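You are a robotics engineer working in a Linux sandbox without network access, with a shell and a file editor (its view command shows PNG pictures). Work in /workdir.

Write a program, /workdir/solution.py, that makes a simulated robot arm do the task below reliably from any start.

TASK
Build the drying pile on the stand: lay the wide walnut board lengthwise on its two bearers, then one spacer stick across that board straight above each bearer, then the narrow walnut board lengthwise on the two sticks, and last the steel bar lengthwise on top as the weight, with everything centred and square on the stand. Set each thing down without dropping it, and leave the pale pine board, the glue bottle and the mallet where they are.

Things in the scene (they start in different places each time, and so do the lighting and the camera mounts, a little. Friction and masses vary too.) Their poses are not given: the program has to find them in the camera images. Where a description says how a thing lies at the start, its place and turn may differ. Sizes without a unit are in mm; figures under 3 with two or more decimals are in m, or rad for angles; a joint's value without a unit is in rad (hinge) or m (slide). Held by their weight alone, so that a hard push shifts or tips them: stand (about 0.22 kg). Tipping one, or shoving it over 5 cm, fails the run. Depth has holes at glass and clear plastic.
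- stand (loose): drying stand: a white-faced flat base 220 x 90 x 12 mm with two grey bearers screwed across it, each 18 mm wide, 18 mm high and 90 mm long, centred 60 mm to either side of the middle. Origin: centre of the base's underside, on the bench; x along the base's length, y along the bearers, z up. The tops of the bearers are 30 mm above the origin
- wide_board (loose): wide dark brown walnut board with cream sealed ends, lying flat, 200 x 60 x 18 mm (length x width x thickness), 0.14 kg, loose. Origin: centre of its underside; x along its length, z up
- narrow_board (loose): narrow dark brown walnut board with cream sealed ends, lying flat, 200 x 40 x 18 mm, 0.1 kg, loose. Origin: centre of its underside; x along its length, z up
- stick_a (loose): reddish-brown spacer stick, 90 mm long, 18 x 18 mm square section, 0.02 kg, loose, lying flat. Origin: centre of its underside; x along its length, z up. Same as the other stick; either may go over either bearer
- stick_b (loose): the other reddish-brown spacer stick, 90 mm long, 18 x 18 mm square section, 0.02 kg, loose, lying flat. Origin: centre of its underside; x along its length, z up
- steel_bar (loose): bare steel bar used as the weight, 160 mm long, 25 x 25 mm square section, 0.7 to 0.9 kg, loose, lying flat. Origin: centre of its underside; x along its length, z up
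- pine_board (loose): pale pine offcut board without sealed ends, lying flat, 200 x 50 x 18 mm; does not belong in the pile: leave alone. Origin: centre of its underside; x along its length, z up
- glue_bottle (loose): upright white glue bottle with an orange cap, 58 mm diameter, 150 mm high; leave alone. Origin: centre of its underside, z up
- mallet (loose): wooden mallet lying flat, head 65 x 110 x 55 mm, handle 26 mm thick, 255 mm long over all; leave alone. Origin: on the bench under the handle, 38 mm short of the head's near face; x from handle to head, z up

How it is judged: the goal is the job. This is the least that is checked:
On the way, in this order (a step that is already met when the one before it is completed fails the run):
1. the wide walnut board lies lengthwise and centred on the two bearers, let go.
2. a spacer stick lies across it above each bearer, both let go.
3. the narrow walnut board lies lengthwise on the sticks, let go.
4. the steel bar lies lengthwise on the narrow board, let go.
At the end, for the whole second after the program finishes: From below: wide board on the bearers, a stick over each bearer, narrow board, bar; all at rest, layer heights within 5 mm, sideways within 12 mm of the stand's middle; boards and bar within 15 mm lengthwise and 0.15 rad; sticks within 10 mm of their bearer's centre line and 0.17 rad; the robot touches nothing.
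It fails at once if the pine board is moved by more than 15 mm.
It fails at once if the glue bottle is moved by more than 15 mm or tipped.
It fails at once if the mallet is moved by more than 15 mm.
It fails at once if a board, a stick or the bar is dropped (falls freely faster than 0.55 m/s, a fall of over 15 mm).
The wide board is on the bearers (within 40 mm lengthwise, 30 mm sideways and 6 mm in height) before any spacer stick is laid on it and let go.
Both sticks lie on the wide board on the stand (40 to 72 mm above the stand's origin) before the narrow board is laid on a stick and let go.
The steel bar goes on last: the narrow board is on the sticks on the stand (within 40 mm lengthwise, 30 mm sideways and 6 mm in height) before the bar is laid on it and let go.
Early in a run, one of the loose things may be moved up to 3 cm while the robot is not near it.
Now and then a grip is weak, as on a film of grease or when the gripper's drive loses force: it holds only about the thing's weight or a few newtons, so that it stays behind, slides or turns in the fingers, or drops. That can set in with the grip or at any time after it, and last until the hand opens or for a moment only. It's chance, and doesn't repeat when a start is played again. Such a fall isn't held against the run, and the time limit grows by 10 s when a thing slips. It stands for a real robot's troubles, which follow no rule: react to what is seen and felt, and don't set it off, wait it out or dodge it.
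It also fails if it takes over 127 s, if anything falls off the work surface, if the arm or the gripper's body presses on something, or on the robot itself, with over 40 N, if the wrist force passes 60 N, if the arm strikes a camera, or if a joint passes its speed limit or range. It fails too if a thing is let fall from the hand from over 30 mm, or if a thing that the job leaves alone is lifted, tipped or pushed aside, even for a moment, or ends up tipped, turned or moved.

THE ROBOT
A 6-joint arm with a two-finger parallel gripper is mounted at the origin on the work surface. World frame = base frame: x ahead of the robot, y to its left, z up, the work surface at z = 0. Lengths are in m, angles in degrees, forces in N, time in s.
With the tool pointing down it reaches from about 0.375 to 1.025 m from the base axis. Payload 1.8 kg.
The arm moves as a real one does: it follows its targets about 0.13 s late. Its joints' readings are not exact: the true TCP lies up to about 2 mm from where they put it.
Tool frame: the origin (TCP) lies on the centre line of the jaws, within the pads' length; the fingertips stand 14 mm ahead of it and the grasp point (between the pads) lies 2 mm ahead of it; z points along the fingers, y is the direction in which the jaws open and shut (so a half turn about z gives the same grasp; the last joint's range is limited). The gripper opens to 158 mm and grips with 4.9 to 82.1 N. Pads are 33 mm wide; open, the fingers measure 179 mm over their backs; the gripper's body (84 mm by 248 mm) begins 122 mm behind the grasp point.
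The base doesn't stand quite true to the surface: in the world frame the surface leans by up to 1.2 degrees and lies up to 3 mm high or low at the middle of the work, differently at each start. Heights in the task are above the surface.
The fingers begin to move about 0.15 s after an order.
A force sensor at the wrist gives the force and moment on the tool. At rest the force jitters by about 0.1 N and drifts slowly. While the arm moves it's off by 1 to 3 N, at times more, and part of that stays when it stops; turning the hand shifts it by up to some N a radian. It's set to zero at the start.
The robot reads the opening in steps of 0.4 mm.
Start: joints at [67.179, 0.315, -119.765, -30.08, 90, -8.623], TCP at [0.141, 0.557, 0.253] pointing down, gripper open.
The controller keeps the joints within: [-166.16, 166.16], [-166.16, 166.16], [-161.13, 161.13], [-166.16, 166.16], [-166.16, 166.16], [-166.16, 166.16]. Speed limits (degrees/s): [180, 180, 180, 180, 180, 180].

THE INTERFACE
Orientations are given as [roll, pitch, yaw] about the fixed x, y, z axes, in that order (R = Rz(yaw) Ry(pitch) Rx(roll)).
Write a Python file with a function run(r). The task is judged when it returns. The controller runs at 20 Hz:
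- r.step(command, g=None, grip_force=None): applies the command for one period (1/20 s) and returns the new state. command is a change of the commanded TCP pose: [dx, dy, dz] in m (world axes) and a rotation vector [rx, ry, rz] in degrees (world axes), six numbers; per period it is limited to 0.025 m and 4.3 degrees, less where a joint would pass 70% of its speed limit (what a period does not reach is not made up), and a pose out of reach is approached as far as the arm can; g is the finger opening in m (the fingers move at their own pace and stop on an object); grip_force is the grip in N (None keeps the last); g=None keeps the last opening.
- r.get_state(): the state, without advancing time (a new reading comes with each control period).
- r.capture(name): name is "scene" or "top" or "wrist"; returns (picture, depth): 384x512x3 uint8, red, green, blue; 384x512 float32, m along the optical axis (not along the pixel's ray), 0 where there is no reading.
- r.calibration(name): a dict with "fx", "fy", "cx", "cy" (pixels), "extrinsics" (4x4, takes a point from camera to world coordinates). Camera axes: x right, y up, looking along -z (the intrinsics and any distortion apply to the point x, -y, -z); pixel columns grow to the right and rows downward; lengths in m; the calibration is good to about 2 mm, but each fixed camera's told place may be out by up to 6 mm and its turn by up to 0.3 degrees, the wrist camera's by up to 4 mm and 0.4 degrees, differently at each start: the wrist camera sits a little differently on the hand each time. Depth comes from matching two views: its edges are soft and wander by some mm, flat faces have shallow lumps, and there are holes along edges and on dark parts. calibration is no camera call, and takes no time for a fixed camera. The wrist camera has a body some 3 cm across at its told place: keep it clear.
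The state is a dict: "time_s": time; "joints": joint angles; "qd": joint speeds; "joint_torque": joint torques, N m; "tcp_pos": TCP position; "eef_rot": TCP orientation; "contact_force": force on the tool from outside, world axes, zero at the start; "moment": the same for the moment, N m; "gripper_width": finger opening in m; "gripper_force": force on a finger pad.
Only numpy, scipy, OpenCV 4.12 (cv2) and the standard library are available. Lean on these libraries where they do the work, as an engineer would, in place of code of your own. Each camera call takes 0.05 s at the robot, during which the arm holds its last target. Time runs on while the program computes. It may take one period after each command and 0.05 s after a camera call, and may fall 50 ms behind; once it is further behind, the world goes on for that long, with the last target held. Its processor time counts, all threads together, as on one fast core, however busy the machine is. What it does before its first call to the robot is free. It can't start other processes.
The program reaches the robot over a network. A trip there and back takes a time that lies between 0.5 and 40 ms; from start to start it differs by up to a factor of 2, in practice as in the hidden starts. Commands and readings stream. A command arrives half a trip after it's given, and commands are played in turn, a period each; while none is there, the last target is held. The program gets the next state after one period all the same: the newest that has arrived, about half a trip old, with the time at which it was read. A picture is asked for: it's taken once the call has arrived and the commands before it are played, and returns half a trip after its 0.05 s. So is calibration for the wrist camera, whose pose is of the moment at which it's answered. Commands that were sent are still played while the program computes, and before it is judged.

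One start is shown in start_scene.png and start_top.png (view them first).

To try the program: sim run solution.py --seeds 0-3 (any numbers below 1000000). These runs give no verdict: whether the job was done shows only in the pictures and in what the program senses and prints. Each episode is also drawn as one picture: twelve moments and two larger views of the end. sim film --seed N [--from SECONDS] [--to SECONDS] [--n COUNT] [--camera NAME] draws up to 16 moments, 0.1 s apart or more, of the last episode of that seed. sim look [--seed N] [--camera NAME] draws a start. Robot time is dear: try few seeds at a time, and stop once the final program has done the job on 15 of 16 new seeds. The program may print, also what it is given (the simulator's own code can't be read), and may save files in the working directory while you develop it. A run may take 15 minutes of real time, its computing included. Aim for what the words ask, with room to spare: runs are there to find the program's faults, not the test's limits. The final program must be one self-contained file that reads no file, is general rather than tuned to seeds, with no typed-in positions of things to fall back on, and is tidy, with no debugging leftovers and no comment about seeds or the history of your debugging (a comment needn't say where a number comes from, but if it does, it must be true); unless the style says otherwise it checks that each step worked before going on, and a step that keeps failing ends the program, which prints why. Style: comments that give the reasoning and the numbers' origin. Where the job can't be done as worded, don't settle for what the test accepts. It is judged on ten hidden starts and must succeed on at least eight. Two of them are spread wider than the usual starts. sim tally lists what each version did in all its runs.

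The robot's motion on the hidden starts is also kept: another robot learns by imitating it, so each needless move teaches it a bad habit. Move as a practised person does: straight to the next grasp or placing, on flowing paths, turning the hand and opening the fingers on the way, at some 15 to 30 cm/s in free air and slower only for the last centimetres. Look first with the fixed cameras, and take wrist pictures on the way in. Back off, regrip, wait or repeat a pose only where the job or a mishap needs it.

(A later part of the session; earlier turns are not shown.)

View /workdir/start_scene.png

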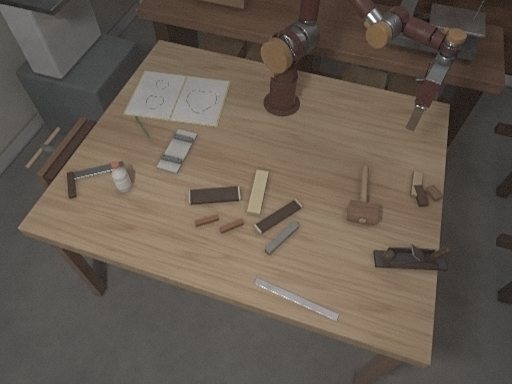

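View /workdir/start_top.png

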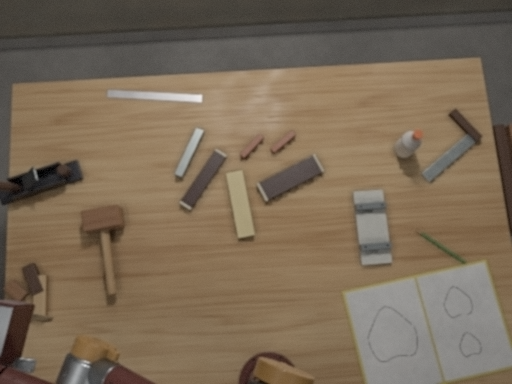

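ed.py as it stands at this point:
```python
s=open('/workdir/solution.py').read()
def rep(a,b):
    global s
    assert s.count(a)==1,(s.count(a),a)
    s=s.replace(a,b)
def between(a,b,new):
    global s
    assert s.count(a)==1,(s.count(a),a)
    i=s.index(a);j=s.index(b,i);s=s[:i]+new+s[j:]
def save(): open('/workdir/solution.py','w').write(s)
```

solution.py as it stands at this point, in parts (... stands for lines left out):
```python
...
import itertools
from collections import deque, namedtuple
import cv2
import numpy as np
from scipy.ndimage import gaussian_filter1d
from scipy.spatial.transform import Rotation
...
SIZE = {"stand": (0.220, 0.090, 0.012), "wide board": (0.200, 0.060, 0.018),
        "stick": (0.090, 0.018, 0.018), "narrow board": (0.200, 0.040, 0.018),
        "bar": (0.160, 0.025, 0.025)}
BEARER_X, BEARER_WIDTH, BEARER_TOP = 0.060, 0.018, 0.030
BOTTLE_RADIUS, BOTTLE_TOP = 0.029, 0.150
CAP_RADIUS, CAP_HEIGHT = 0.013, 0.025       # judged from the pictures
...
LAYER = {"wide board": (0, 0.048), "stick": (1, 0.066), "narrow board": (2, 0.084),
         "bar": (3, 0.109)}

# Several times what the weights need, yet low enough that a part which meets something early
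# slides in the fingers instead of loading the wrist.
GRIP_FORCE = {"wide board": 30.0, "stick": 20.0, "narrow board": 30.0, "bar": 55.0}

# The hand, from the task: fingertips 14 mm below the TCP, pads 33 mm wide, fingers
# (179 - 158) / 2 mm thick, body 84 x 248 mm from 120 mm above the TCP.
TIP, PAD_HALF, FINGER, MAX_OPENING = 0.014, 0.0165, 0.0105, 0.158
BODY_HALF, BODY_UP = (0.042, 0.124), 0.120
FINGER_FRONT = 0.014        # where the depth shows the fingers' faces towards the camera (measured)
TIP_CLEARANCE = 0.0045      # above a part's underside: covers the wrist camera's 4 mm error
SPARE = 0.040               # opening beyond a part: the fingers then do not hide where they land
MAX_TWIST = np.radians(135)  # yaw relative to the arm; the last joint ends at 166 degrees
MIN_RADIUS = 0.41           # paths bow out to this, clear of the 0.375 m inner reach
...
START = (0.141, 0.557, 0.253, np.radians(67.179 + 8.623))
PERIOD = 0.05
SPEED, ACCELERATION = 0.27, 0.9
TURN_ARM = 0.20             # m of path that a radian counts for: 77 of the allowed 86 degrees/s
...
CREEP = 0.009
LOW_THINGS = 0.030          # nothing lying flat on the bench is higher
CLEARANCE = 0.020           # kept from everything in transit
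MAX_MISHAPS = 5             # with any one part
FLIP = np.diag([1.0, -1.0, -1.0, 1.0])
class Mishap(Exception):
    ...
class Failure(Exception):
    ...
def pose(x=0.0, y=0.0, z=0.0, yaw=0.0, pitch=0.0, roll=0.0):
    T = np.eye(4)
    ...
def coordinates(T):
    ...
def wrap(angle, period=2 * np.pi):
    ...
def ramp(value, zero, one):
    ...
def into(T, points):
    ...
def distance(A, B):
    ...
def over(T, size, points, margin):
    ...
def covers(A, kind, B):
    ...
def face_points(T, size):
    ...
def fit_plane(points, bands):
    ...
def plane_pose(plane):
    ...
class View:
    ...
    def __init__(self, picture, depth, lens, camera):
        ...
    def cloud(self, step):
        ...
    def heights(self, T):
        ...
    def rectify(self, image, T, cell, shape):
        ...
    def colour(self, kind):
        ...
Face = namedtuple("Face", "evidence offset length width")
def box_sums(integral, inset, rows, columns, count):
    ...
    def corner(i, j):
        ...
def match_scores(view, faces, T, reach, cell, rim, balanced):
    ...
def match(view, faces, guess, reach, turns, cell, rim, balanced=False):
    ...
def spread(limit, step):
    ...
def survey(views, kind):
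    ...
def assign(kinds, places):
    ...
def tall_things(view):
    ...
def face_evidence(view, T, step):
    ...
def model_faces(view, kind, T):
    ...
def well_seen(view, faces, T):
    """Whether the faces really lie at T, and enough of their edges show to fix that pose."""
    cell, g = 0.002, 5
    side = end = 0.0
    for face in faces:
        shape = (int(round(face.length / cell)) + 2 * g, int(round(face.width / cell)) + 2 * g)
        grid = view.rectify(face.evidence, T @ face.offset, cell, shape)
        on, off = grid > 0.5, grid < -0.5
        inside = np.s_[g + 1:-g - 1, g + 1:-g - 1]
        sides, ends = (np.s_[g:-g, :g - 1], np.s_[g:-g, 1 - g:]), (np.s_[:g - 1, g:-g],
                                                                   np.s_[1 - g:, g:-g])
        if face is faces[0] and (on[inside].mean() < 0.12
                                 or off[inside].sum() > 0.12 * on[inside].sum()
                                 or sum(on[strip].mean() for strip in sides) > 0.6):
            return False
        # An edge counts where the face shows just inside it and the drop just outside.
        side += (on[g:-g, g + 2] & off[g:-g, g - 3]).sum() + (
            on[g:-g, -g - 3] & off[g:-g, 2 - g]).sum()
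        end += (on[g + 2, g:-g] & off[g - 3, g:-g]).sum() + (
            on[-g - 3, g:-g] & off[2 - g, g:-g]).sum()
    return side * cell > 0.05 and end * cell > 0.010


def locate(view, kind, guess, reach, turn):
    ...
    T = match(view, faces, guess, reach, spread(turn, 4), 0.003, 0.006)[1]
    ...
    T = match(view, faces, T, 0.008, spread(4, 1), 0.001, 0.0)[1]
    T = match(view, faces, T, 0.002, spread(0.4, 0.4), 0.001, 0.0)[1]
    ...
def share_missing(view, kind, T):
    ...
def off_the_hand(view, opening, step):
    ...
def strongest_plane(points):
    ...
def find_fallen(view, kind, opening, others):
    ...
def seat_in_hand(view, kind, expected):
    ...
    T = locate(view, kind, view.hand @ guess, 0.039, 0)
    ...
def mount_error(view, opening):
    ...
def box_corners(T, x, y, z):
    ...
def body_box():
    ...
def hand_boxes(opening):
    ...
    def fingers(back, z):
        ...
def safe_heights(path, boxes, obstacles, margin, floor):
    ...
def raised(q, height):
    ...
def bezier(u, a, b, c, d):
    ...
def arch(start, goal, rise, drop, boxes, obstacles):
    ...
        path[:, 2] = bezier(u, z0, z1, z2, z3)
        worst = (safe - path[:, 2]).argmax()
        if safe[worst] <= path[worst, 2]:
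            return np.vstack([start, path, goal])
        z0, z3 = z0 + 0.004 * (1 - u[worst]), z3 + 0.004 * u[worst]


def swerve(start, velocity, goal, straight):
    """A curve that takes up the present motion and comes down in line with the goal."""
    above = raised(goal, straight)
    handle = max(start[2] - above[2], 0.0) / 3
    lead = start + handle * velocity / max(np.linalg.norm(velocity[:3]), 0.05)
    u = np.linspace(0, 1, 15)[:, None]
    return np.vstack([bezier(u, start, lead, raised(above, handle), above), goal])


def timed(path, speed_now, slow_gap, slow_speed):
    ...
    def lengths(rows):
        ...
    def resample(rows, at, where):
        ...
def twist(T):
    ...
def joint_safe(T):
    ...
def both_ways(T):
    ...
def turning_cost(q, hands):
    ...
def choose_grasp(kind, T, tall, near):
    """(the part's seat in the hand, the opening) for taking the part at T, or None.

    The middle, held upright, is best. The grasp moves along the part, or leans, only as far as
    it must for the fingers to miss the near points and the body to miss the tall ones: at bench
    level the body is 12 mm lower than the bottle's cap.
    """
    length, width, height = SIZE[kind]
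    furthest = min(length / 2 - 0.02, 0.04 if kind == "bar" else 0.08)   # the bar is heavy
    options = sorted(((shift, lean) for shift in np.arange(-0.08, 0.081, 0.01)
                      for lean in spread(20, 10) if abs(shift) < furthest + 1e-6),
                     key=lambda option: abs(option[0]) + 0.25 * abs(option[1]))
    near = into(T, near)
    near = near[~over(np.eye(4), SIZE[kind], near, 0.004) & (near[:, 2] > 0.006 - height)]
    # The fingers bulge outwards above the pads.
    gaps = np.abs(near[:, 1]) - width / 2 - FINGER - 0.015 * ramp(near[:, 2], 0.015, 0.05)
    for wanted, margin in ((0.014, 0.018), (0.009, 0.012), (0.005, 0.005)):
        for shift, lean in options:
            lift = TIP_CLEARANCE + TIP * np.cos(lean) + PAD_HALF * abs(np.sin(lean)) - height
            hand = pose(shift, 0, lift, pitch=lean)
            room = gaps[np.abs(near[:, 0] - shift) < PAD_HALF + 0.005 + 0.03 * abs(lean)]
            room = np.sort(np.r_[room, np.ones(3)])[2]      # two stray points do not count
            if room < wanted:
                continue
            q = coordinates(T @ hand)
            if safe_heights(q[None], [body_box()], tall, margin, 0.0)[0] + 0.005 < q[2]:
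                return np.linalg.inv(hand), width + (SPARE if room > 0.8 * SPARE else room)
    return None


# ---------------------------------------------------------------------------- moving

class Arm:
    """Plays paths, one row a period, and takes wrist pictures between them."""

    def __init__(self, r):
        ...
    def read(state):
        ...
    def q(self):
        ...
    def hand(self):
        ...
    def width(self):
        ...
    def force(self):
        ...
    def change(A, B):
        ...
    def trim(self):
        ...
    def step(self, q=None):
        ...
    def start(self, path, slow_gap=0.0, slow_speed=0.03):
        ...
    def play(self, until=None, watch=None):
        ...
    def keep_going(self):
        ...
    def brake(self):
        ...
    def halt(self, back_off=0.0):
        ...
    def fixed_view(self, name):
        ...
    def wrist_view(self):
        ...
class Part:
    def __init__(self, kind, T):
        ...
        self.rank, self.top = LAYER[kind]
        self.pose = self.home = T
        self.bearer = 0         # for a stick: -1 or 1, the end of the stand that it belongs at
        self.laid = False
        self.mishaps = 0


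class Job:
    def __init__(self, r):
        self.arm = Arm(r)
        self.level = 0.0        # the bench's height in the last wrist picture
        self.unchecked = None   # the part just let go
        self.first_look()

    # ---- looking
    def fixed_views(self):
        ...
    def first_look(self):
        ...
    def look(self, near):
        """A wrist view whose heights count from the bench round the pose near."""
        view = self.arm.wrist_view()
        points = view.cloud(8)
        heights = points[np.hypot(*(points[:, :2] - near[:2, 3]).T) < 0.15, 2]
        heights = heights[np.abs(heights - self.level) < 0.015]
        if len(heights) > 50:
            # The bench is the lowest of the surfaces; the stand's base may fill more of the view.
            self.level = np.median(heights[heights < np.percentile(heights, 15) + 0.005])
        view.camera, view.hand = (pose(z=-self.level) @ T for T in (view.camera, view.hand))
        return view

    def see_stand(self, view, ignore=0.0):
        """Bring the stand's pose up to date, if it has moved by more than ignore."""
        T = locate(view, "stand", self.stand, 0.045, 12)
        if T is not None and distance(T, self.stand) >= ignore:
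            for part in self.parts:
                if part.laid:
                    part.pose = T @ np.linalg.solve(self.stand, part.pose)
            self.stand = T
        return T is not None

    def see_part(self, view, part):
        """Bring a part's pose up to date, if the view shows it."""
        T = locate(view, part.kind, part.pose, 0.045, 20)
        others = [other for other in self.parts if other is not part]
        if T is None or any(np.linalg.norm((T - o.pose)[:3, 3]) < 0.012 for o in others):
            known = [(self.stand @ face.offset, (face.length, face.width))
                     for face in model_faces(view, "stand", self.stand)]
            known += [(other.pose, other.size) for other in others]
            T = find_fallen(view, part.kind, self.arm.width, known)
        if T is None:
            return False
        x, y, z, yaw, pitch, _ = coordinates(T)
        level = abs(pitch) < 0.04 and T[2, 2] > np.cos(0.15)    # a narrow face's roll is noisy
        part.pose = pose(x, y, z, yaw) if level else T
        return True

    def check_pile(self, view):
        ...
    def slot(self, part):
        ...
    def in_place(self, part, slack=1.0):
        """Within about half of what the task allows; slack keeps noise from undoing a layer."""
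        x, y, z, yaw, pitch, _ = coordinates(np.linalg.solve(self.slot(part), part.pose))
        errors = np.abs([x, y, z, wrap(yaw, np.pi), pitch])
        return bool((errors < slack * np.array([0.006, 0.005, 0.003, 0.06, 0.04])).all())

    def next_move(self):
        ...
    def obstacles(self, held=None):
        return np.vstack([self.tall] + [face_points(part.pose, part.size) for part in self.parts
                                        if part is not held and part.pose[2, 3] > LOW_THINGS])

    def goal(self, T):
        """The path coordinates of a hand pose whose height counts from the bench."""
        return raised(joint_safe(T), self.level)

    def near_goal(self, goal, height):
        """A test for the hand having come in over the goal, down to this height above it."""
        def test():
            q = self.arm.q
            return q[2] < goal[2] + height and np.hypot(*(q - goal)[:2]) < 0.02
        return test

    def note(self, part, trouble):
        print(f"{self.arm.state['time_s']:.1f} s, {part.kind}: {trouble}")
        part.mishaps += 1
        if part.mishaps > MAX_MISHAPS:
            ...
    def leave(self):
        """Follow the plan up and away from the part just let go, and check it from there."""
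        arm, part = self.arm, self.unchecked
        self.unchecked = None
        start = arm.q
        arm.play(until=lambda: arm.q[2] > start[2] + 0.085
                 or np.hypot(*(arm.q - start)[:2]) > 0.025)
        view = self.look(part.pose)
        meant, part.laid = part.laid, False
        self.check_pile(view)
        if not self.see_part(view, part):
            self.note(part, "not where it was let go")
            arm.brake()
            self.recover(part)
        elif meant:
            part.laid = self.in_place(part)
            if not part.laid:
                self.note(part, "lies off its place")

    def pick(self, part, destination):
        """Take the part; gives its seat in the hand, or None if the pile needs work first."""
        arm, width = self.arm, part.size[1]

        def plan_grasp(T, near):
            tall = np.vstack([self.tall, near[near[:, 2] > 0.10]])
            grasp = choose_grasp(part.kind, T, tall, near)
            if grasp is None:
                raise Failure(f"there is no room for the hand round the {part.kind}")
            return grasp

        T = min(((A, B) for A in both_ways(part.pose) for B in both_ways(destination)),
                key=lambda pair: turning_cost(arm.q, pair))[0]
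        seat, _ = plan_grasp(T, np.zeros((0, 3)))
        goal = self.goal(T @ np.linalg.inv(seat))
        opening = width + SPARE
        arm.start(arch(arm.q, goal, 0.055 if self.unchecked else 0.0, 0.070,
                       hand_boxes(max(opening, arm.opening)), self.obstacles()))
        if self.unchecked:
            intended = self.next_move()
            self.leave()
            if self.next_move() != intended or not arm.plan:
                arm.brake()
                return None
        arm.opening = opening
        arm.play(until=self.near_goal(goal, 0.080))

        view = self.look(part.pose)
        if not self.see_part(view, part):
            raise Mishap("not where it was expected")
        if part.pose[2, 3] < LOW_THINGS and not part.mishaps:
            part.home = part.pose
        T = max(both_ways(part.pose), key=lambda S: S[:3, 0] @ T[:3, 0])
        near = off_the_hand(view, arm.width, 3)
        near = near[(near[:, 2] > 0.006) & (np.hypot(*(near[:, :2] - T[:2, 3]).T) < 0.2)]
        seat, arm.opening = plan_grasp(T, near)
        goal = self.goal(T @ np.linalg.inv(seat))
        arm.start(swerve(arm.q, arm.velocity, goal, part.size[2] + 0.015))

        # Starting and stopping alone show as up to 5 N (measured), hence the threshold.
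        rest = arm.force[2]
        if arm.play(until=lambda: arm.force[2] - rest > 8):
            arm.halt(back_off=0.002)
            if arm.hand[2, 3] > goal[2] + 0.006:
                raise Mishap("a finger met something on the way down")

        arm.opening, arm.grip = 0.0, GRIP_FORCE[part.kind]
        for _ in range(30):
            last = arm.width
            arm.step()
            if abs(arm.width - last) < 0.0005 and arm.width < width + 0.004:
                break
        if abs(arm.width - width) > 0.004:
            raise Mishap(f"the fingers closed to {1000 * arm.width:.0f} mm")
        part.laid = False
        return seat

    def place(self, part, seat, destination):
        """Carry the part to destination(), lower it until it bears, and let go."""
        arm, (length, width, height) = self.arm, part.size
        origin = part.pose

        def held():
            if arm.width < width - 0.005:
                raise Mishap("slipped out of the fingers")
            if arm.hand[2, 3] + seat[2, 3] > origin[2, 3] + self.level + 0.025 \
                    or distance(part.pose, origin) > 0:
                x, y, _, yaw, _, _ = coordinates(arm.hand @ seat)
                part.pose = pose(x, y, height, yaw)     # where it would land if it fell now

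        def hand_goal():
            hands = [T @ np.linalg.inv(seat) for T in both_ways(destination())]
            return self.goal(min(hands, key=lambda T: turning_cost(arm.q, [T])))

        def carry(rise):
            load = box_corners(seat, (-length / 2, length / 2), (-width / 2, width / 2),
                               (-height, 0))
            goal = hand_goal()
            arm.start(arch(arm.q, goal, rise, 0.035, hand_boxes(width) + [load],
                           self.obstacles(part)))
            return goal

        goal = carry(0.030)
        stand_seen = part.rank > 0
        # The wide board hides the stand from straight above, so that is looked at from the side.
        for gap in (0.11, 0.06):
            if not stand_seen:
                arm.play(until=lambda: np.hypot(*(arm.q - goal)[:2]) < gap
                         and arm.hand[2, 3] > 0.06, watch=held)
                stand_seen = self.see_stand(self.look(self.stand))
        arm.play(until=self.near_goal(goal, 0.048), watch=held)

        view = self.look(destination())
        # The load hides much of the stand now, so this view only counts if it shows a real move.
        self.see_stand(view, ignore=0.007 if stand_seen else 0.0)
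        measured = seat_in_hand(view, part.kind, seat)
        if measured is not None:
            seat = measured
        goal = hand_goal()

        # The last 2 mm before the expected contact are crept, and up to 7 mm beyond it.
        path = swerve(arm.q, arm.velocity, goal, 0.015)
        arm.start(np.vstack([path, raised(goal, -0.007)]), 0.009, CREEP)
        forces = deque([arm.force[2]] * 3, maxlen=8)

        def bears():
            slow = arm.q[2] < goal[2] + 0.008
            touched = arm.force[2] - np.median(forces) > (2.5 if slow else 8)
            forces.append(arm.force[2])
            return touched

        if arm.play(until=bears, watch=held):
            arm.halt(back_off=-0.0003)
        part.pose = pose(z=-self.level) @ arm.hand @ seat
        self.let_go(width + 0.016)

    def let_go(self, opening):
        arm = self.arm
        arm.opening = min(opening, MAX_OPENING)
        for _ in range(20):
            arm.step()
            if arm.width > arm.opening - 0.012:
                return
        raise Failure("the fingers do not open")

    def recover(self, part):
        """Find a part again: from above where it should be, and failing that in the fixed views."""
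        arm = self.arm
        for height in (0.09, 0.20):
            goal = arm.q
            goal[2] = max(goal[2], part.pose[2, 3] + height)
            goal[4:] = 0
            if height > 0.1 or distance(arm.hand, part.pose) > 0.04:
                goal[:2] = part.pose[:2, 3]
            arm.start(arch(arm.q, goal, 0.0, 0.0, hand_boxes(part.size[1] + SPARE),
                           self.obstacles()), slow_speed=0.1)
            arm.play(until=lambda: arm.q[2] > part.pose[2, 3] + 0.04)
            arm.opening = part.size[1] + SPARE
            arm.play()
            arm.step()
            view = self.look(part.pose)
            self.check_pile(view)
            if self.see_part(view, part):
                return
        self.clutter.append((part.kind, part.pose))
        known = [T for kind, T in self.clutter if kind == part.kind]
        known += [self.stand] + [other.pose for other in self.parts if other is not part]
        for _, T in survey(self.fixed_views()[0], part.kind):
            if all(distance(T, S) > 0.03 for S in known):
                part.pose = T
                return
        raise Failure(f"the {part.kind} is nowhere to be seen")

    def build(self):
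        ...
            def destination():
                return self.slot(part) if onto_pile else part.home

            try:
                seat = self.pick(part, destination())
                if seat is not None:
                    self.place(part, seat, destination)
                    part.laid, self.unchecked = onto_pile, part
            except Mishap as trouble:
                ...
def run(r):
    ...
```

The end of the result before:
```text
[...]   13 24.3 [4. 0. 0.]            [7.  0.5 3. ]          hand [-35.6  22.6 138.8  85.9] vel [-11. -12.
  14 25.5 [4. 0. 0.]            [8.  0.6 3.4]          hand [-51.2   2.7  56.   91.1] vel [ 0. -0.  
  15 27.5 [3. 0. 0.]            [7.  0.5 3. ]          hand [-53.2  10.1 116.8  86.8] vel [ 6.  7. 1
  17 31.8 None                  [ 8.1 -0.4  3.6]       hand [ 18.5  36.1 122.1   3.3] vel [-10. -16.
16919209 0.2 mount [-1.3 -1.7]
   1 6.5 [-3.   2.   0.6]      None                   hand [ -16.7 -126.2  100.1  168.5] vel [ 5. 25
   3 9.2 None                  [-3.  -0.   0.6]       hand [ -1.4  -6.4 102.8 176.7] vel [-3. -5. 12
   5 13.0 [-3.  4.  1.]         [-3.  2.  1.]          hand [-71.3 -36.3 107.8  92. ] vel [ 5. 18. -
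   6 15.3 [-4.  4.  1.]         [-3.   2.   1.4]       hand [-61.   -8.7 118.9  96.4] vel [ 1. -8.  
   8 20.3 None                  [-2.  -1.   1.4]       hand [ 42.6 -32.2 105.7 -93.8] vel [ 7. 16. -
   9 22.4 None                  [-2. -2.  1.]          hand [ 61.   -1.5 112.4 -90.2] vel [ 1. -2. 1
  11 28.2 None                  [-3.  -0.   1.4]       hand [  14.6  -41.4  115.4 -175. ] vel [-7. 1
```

```bash
cd /workdir; python3 - <<'E'
from ed import *
rep('on[inside].mean() < 0.12','on[inside].mean() < 0.05')
between('def swerve','def timed','''def swerve(start, velocity, above, goal):
    """A curve that takes up the present motion and joins the straight line from above to goal."""
    handle = max(start[2] - above[2], 0.0) / 3
    lead = start + handle * velocity / max(np.linalg.norm(velocity[:3]), 0.05)
    u = np.linspace(0, 1, 15)[:, None]
    return np.vstack([bezier(u, start, lead, raised(above, handle), above), goal])


''')
rep('''        arm.start(swerve(arm.q, arm.velocity, goal, part.size[2] + 0.015))
''','''        above = self.goal(T @ np.linalg.inv(seat) @ pose(z=part.size[2] + 0.015))
        arm.start(swerve(arm.q, arm.velocity, above, goal))
''')
rep('''        near = near[(near[:, 2] > 0.006) & (np.hypot(*(near[:, :2] - T[:2, 3]).T) < 0.2)]
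''','''        near = near[np.hypot(*(near[:, :2] - T[:2, 3]).T) < 0.2]
''')
between('    near = into(T, near)','# ------','''    near = into(T, near)
    near = near[~over(np.eye(4), SIZE[kind], near, 0.004) & (near[:, 2] > 0.006 - height)]
    # The fingers bulge outwards above the pads.
    gaps = np.abs(near[:, 1]) - width / 2 - FINGER - 0.015 * ramp(near[:, 2], 0.015, 0.05)

    # Room for a finger, margin round the body, and a higher hold: from ample to what just does.
    for wanted, margin, higher in ((0.014, 0.018, 0.0), (0.009, 0.012, 0.0),
                                   (0.008, 0.008, 0.005), (0.004, 0.004, 0.005)):
        for shift, lean in options:
            lift = TIP_CLEARANCE + higher + TIP * np.cos(lean) + PAD_HALF * abs(np.sin(lean))
            hand = pose(shift, 0, lift - height, pitch=lean)
            in_way = (np.abs(near[:, 0] - shift) < PAD_HALF + 0.005 + 0.03 * abs(lean)) & (
                near[:, 2] > 0.006 + higher - height)
            room = np.sort(np.r_[gaps[in_way], np.ones(3)])[2]      # two strays do not count
            if room < wanted:
                continue
            q = coordinates(T @ hand)
            if safe_heights(q[None], [body_box()], tall, margin, 0.0)[0] + 0.005 < q[2]:
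                return np.linalg.inv(hand), width + (SPARE if room > 0.8 * SPARE else room)
    return None


''')
rep('''class Job:
''','''class Load:
    """A part in the fingers, and what is felt of it."""

    def __init__(self, arm, part, seat):
        self.arm, self.part = arm, part
        self.seat = self.first_seat = seat
        self.lifted_from = arm.hand[2, 3]
        self.airborne = False
        self.weak = False
        self.weak_since = None      # when a loss of grip began that has not been looked into

    def watch(self):
        arm, part = self.arm, self.part
        if arm.width < part.size[1] - 0.005:
            raise Mishap("slipped out of the fingers")
        was_weak, self.weak = self.weak, arm.state["gripper_force"] < 0.7 * arm.grip
        if self.weak and not was_weak:
            self.weak_since = arm.state["time_s"]
        self.airborne |= arm.hand[2, 3] > self.lifted_from + 0.025
        if self.airborne:
            x, y, _, yaw, _, _ = coordinates(arm.hand @ self.seat)
            part.pose = pose(x, y, part.size[2], yaw)       # about where it would land

    def needs_a_look(self):
        """Whether a loss of grip has had the time to slide or turn the part."""
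        return self.weak_since is not None and self.arm.state["time_s"] > self.weak_since + 0.4

    def measure(self, view):
        self.weak_since = None
        seat = seat_in_hand(view, self.part.kind, self.seat)
        if seat is not None:
            self.seat = seat

    def box(self):
        length, width, height = self.part.size
        return box_corners(self.seat, (-length / 2, length / 2), (-width / 2, width / 2),
                           (-height, 0))

    def swing(self):
        """The angle by which the part has turned about the jaws' axis."""
        return coordinates(self.seat)[4] - coordinates(self.first_seat)[4]

    def hangs(self):
        """Whether it has turned too far for a leaning hand: the fingertips would land first."""
        return abs(self.swing()) > np.radians(12)

    def final_seat(self):
        """The seat once the part is down: one that hangs swings back about the pads as it lands."""
        if not self.hangs():
            return self.seat
        return pose(z=-TIP / 2, pitch=-self.swing()) @ pose(z=TIP / 2) @ self.seat


class Job:
''')
between('    def place(self','    def let_go','''    def set_down_goal(self, load, destination):
        """Where the hand sets the load down. One that hangs goes back to be taken afresh."""
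        place = load.part.home if load.hangs() else destination()
        hands = [T @ np.linalg.inv(load.final_seat()) for T in both_ways(place)]
        return self.goal(min(hands, key=lambda T: turning_cost(self.arm.q, [T])))

    def carry(self, load, destination):
        """Bring the load in over its destination, and measure how it sits in the fingers."""
        arm, part = self.arm, load.part
        # The wide board hides most of the stand from above, so that is first seen from the side.
        stand_gaps = [] if self.stand_views else [0.11, 0.06]
        rise = 0.030
        while True:
            goal, lowest, hung = self.set_down_goal(load, destination), load.box(), load.hangs()
            arm.start(arch(arm.q, goal, rise, 0.035, hand_boxes(part.size[1]) + [lowest],
                           self.obstacles(part)))
            rise, arrived = 0.0, False
            while not arrived:
                arm.keep_going()
                load.watch()
                gap = np.hypot(*(arm.q - goal)[:2])
                arrived = not arm.plan or (load.airborne and self.near_goal(goal, 0.048))
                if arrived or load.needs_a_look():
                    view = self.look(goal if arrived else arm.q)
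                    load.measure(view)
                    if not self.stand_views:
                        self.see_stand(view)
                    sunk = lowest[:, 2].min() - load.box()[:, 2].min()
                    if load.hangs() != hung or (sunk > CLEARANCE / 2 and not arrived):
                        self.note(part, "has shifted in the fingers")
                        arm.brake()
                        break
                elif stand_gaps and gap < stand_gaps[0] and load.airborne:
                    self.see_stand(self.look(goal))
                    stand_gaps = [] if self.stand_views else stand_gaps[1:]
                if arrived and load.hangs() or arrived:
                    return
                if hung and gap < 0.02:
                    arm.grip = LIGHT_GRIP

    def set_down(self, load, destination):
        """Lower the load until it bears, and let go."""
        arm = self.arm
        goal = self.set_down_goal(load, destination)
        # The contact comes within about 1 mm of where it is expected (measured), so the creep
        # starts 2 mm above that; it ends 4 mm below, before the fingertips could land.
        path = swerve(arm.q, arm.velocity, raised(goal, 0.015), goal)
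        arm.start(np.vstack([path, raised(goal, -0.004)]), 0.006, CREEP)
        forces = deque([arm.force[2]] * 3, maxlen=8)

        def bears():
            gap = arm.q[2] - goal[2]
            touched = arm.force[2] - np.median(forces) > (2.0 if gap < 0.005 else 8.0)
            forces.append(arm.force[2])
            # In a weak grip the part slides up unfelt, so the expected height has to do.
            return touched or (load.weak and gap < -0.0015)

        if arm.play(until=bears, watch=load.watch):
            arm.halt(back_off=-0.0003)
        load.part.pose = pose(z=-self.level) @ arm.hand @ load.final_seat()
        self.let_go(load.part.size[1] + 0.016)

''')
rep('''                if arrived and load.hangs() or arrived:
                    return
                if hung and gap < 0.02:
                    arm.grip = LIGHT_GRIP
''','''                if hung and gap < 0.02:
                    arm.grip = LIGHT_GRIP
            else:
                return
''')
rep('''
# The hand, from''','''LIGHT_GRIP = 6.0            # still holds wood, but lets it swing level as it lands

# The hand, from''')
between('    def near_goal','    def note','''    def near_goal(self, goal, height):
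        """Whether the hand has come in over the goal, down to this height above it."""
        q = self.arm.q
        return q[2] < goal[2] + height and np.hypot(*(q - goal)[:2]) < 0.02

''')
rep('arm.play(until=self.near_goal(goal, 0.080))','arm.play(until=lambda: self.near_goal(goal, 0.080))')
rep('''"""A wrist view whose heights count from the bench round the pose near."""''','''"""A wrist view whose heights count from the bench round the place near (x, y, ...)."""''')
rep('points[:, :2] - near[:2, 3]','points[:, :2] - near[:2]')
import ed
ed.s=ed.s.replace('self.look(part.pose)','self.look(part.pose[:2, 3])')
between('    def see_stand','    def see_part','''    def see_stand(self, view):
        """Average this view's pose of the stand with the earlier ones, unless it has moved."""
        T = locate(view, "stand", self.stand, 0.045, 12)
        if T is None:
            return
        self.stand_views = self.stand_views + 1 if distance(T, self.stand) < 0.008 else 1
        shift = pose(*coordinates(np.linalg.solve(self.stand, T)) / self.stand_views)
        moved = self.stand @ shift @ np.linalg.inv(self.stand)
        self.stand = moved @ self.stand
        for part in self.parts:
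            if part.laid:
                part.pose = moved @ part.pose

''')
rep('''        self.unchecked = None   # the part just let go
''','''        self.unchecked = None   # the part just let go
        self.stand_views = 0    # wrist pictures that the stand's pose rests on
''')
rep('[0.006, 0.005, 0.003, 0.06, 0.04]','[0.007, 0.006, 0.003, 0.07, 0.04]')
rep('slack=1.6','slack=1.4')
rep('''                    self.place(part, seat, destination)
                    part.laid, self.unchecked = onto_pile, part
''','''                    load = Load(arm, part, seat)
                    self.carry(load, destination)
                    self.set_down(load, destination)
                    part.laid, self.unchecked = onto_pile and not load.hangs(), part
''')
between('        for height in (0.09','            arm.step()\n            view','''        opening = part.size[1] + SPARE
        boxes = hand_boxes(opening)
        for height in (0.09, 0.20):
            goal = arm.q
            goal[4:] = 0
            if height > 0.1 or distance(arm.hand, part.pose) > 0.04:
                goal[:2] = part.pose[:2, 3]
            # The part may have landed on top of anything there.
            top = max(other.pose[2, 3] + (other is not part) * part.size[2]
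                      for other in self.parts if distance(other.pose, part.pose) < 0.15)
            safe = safe_heights(goal[None], boxes, self.obstacles(), CLEARANCE, LOW_THINGS)[0]
            goal[2] = max(goal[2], top + height, safe + CLEARANCE)
            arm.start(arch(arm.q, goal, 0.0, 0.0, boxes, self.obstacles()), slow_speed=0.08)
            arm.play(until=lambda: arm.q[2] > top + 0.04)
            arm.opening = opening
            arm.play()
''')
save()
E
cat > hook.py <<'E'
E
sed -i 's/lv(j);T=/lv(j);T=/' dev.py; sim run dev.py --seeds 7-12
```

```text
seed 7: ran (37.81 s, 0.27 s of it while the program computed)
  peaks (forces smoothed over 0.04 s; joint_speed as a share of its limit): {'wrist_N': 11.5, 'joint_speed': 0.38}
  printed:
    The pile is built and checked.
    log 17336808
    0.2 mount [ 0.8 -0.6]
    6.3    SEAT wide board [ 0.   0.  -0.5  0.  -0.   0. ] [ 0.  -1.  -1.2  0.   0.2  0. ]
    8.4 PLACED wide board [ 1.1  1.6 -0.2  0.3  0.   0. ] True
    12.8    SEAT stick [ 0.   0.  -0.5  0.  -0.   0. ] [ 0.   0.  -1.1  0.   0.3  0. ]
    15.1 PLACED stick [ 0.3 -0.3 -0.6  0.7 -0.   0. ] True
    20.4    SEAT stick [ 0.   0.  -0.5  0.  -0.   0. ] [ 1.  -1.  -1.   0.   0.3  0. ]
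    22.5 PLACED stick [-0.1 -2.5 -0.1 -1.4 -0.   0. ] True
    28.0    SEAT narrow board [60.   0.  -0.5  0.  -0.   0. ] [61.  -1.  -0.1  0.   0.3  0. ]
    30.2 PLACED narrow board [ 3.7  1.7 -0.5 -0.4 -0.   0. ] True
    34.1    SEAT bar [ 0.   0.   6.5  0.  -0.   0. ] [-2.   0.   6.8  0.   0.4  0. ]
    36.5 PLACED bar [ 2.1  1.3 -0.6  0.4  0.   0. ] True
seed 8: ran (35.45 s, 0.25 s of it while the program computed)
  peaks (forces smoothed over 0.04 s; joint_speed as a share of its limit): {'wrist_N': 12.17, 'joint_speed': 0.46}
  printed:
    The pile is built and checked.
    log 17347334
    0.2 mount [-0.5 -0.4]
    6.7    SEAT wide board [ 0.   0.  -0.5  0.  -0.   0. ] [0.  0.  0.4 0.  0.5 0. ]
    8.8 PLACED wide board [ 3.9  3.2  0.1  0.2 -0.   0. ] True
    13.0    SEAT stick [ 0.   0.  -0.5  0.  -0.   0. ] [1.  0.  0.4 0.  0.7 0. ]
    15.0 PLACED stick [ 1.8 -2.1  0.2  0.4 -0.   0. ] True
    18.9    SEAT stick [ 0.   0.  -0.5  0.  -0.   0. ] [ 0.  -0.   1.2  0.   0.4  0. ]
    21.0 PLACED stick [ 0.9 -1.4  0.2 -0.3 -0.   0. ] True
    25.1    SEAT narrow board [ 0.   0.  -0.5  0.  -0.   0. ] [ 1.  -0.   1.1  0.   0.7  0. ]
    27.3 PLACED narrow board [ 3.4 -2.5  0.1 -0.4 -0.   0. ] True
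    31.8    SEAT bar [ 0.   0.   6.5  0.  -0.   0. ] [ 0.  -0.   8.1  0.   0.7  0. ]
    34.1 PLACED bar [ 2.5 -0.1  0.  -0.5 -0.   0. ] True
seed 9: ran (40.34 s, 0.25 s of it while the program computed)
  peaks (forces smoothed over 0.04 s; joint_speed as a share of its limit): {'wrist_N': 11.78, 'joint_speed': 0.33}
  printed:
    The pile is built and checked.
    log 17349516
    0.2 mount [-0.1 -3.4]
    6.6    SEAT wide board [ 0.   0.  -0.5  0.  -0.   0. ] [-4.  -0.  -1.3  0.   0.3  0. ]
    8.8 PLACED wide board [ 2.5  3.1 -0.1 -0.2 -0.   0. ] True
    13.6    SEAT stick [ 0.   0.  -0.5  0.  -0.   0. ] [ 2.   0.  -0.4  0.  -0.   0. ]
    15.9 PLACED stick [ 0.9 -2.5 -0.3  0.6 -0.   0. ] True
    22.0    SEAT stick [ 0.   0.  -0.5  0.  -0.   0. ] [ 1.   0.  -0.8  0.   0.1  0. ]
    24.3 PLACED stick [ 3.1 -2.6 -0.2 -0.5 -0.   0. ] True
    30.8    SEAT narrow board [ 0.   0.  -0.5  0.  -0.   0. ] [ 1.  -0.  -0.2  0.  -0.   0. ]
    32.9 PLACED narrow board [ 1.5 -0.5  0.  -0.  -0.   0. ] True
    36.6    SEAT bar [ 0.   0.   6.5  0.  -0.   0. ] [-1.8  0.   6.2  0.   0.2  0. ]
    39.0 PLACED bar [ 1.1 -1.  -0.2  0.1 -0.   0. ] True
seed 10: ran (32.72 s, 0.27 s of it while the program computed)
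  peaks (forces smoothed over 0.04 s; joint_speed as a share of its limit): {'wrist_N': 13.46, 'joint_speed': 0.41}
  printed:
    The pile is built and checked.
    log 17334999
    0.2 mount [-1.5  0.6]
    5.9    SEAT wide board [ 0.   0.  -0.5  0.  -0.   0. ] [-3.   0.  -0.4  0.   0.5  0. ]
    8.0 PLACED wide board [1.5 1.6 0.1 0.4 0.  0. ] True
    11.0    SEAT stick [ 0.   0.  -0.5  0.  -0.   0. ] [-1.   1.   0.6  0.   0.2  0. ]
    13.2 PLACED stick [ 4.3  0.9  0.5 -1.5 -0.   0. ] True
    17.1    SEAT stick [ 0.   0.  -0.5  0.  -0.   0. ] [-1.   1.  -0.3  0.   0.6  0. ]
    19.4 PLACED stick [ 1.1  0.1  0.3  1.2 -0.   0. ] True
    23.6    SEAT narrow board [ 0.   0.  -0.5  0.  -0.   0. ] [0.  1.  0.5 0.  0.1 0. ]
    25.8 PLACED narrow board [1.3 1.1 0.1 0.  0.  0. ] True
    29.1    SEAT bar [ 0.   0.   6.5  0.  -0.   0. ] [0.  1.  6.8 0.  0.3 0. ]
    31.3 PLACED bar [ 1.8 -2.   0.1 -0.1 -0.   0. ] True
seed 11: ran (39.87 s, 0.32 s of it while the program computed)
  peaks (forces smoothed over 0.04 s; joint_speed as a share of its limit): {'wrist_N': 11.15, 'joint_speed': 0.36}
  printed:
    32.2 s, bar: slipped out of the fingers
    The pile is built and checked.
    log 17403644
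    0.2 mount [-2.1 -3.1]
    8.1    SEAT wide board [ 0.   0.  -0.5  0.  -0.   0. ] [-1.   0.  -2.3  0.   0.4  0. ]
    10.2 PLACED wide board [-3.5  0.2 -0.1  0.2 -0.   0. ] True
    13.8    SEAT stick [ 0.   0.  -0.5  0.  -0.   0. ] [ 0.  -0.  -1.1  0.   0.2  0. ]
    16.0 PLACED stick [ 0.3  1.1 -0.  -1.  -0.   0. ] True
    20.8    SEAT stick [ 0.   0.  -0.5  0.  -0.   0. ] [ 1.   0.  -1.7  0.   0.2  0. ]
    23.1 PLACED stick [ 1.9  0.5 -0.5 -0.9 -0.   0. ] True
    27.7    SEAT narrow board [ 0.   0.  -0.5  0.  -0.   0. ] [-1.  -1.  -0.8  0.   0.2  0. ]
    29.9 PLACED narrow board [-3.1 -0.8 -0.4  0.  -0.   0. ] True
    36.0    SEAT bar [ 0.   0.   6.5  0.  -0.   0. ] [-2.  -0.   6.6  0.   0.2  0. ]
    38.5 PLACED bar [-3.9 -2.5 -0.4 -0.1 -0.   0. ] True
seed 12: ran (37.23 s, 0.42 s of it while the program computed)
  peaks (forces smoothed over 0.04 s; joint_speed as a share of its limit): {'wrist_N': 13.94, 'joint_speed': 0.42}
  printed:
    The pile is built and checked.
    log 17389876
    0.2 mount [ 2.  -0.9]
    7.6    SEAT wide board [ 0.   0.  -0.5  0.  -0.   0. ] [-3.1  0.  -2.5  0.   0.7  0. ]
    9.8 PLACED wide board [ 3.4  2.8 -0.2 -0.4 -0.   0. ] True
    13.7    SEAT stick [ 0.   0.  -0.5  0.  -0.   0. ] [ 2.   0.  -1.7  0.   0.4  0. ]
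    15.8 PLACED stick [ 3.  -1.  -0.3 -0.4 -0.   0. ] True
    20.7    SEAT stick [ 0.   0.  -0.5  0.  -0.   0. ] [0.  0.  0.2 0.  0.5 0. ]
    22.7 PLACED stick [ 0.6  1.6 -0.2 -1.  -0.   0. ] True
    26.8    SEAT narrow board [ 0.   0.  -0.5  0.  -0.   0. ] [-1.   0.   1.3  0.   0.6  0. ]
    28.9 PLACED narrow board [ 0.7  0.3 -0.4  0.   0.   0. ] True
    33.6    SEAT bar [ 0.   0.   6.5  0.  -0.   0. ] [-2.  -0.   7.8  0.   0.3  0. ]
    35.9 PLACED bar [ 3.7  1.1 -0.7  0.1  0.   0. ] True
seed 7 drawn, picture: /workdir/pics/film_22_7.png
seed 8 drawn, picture: /workdir/pics/film_22_8.png
seed 9 drawn, picture: /workdir/pics/film_22_9.png
seed 10 drawn, picture: /workdir/pics/film_22_10.png
seed 11 drawn, picture: /workdir/pics/film_22_11.png
seed 12 drawn, picture: /workdir/pics/film_22_12.png
6 run
```

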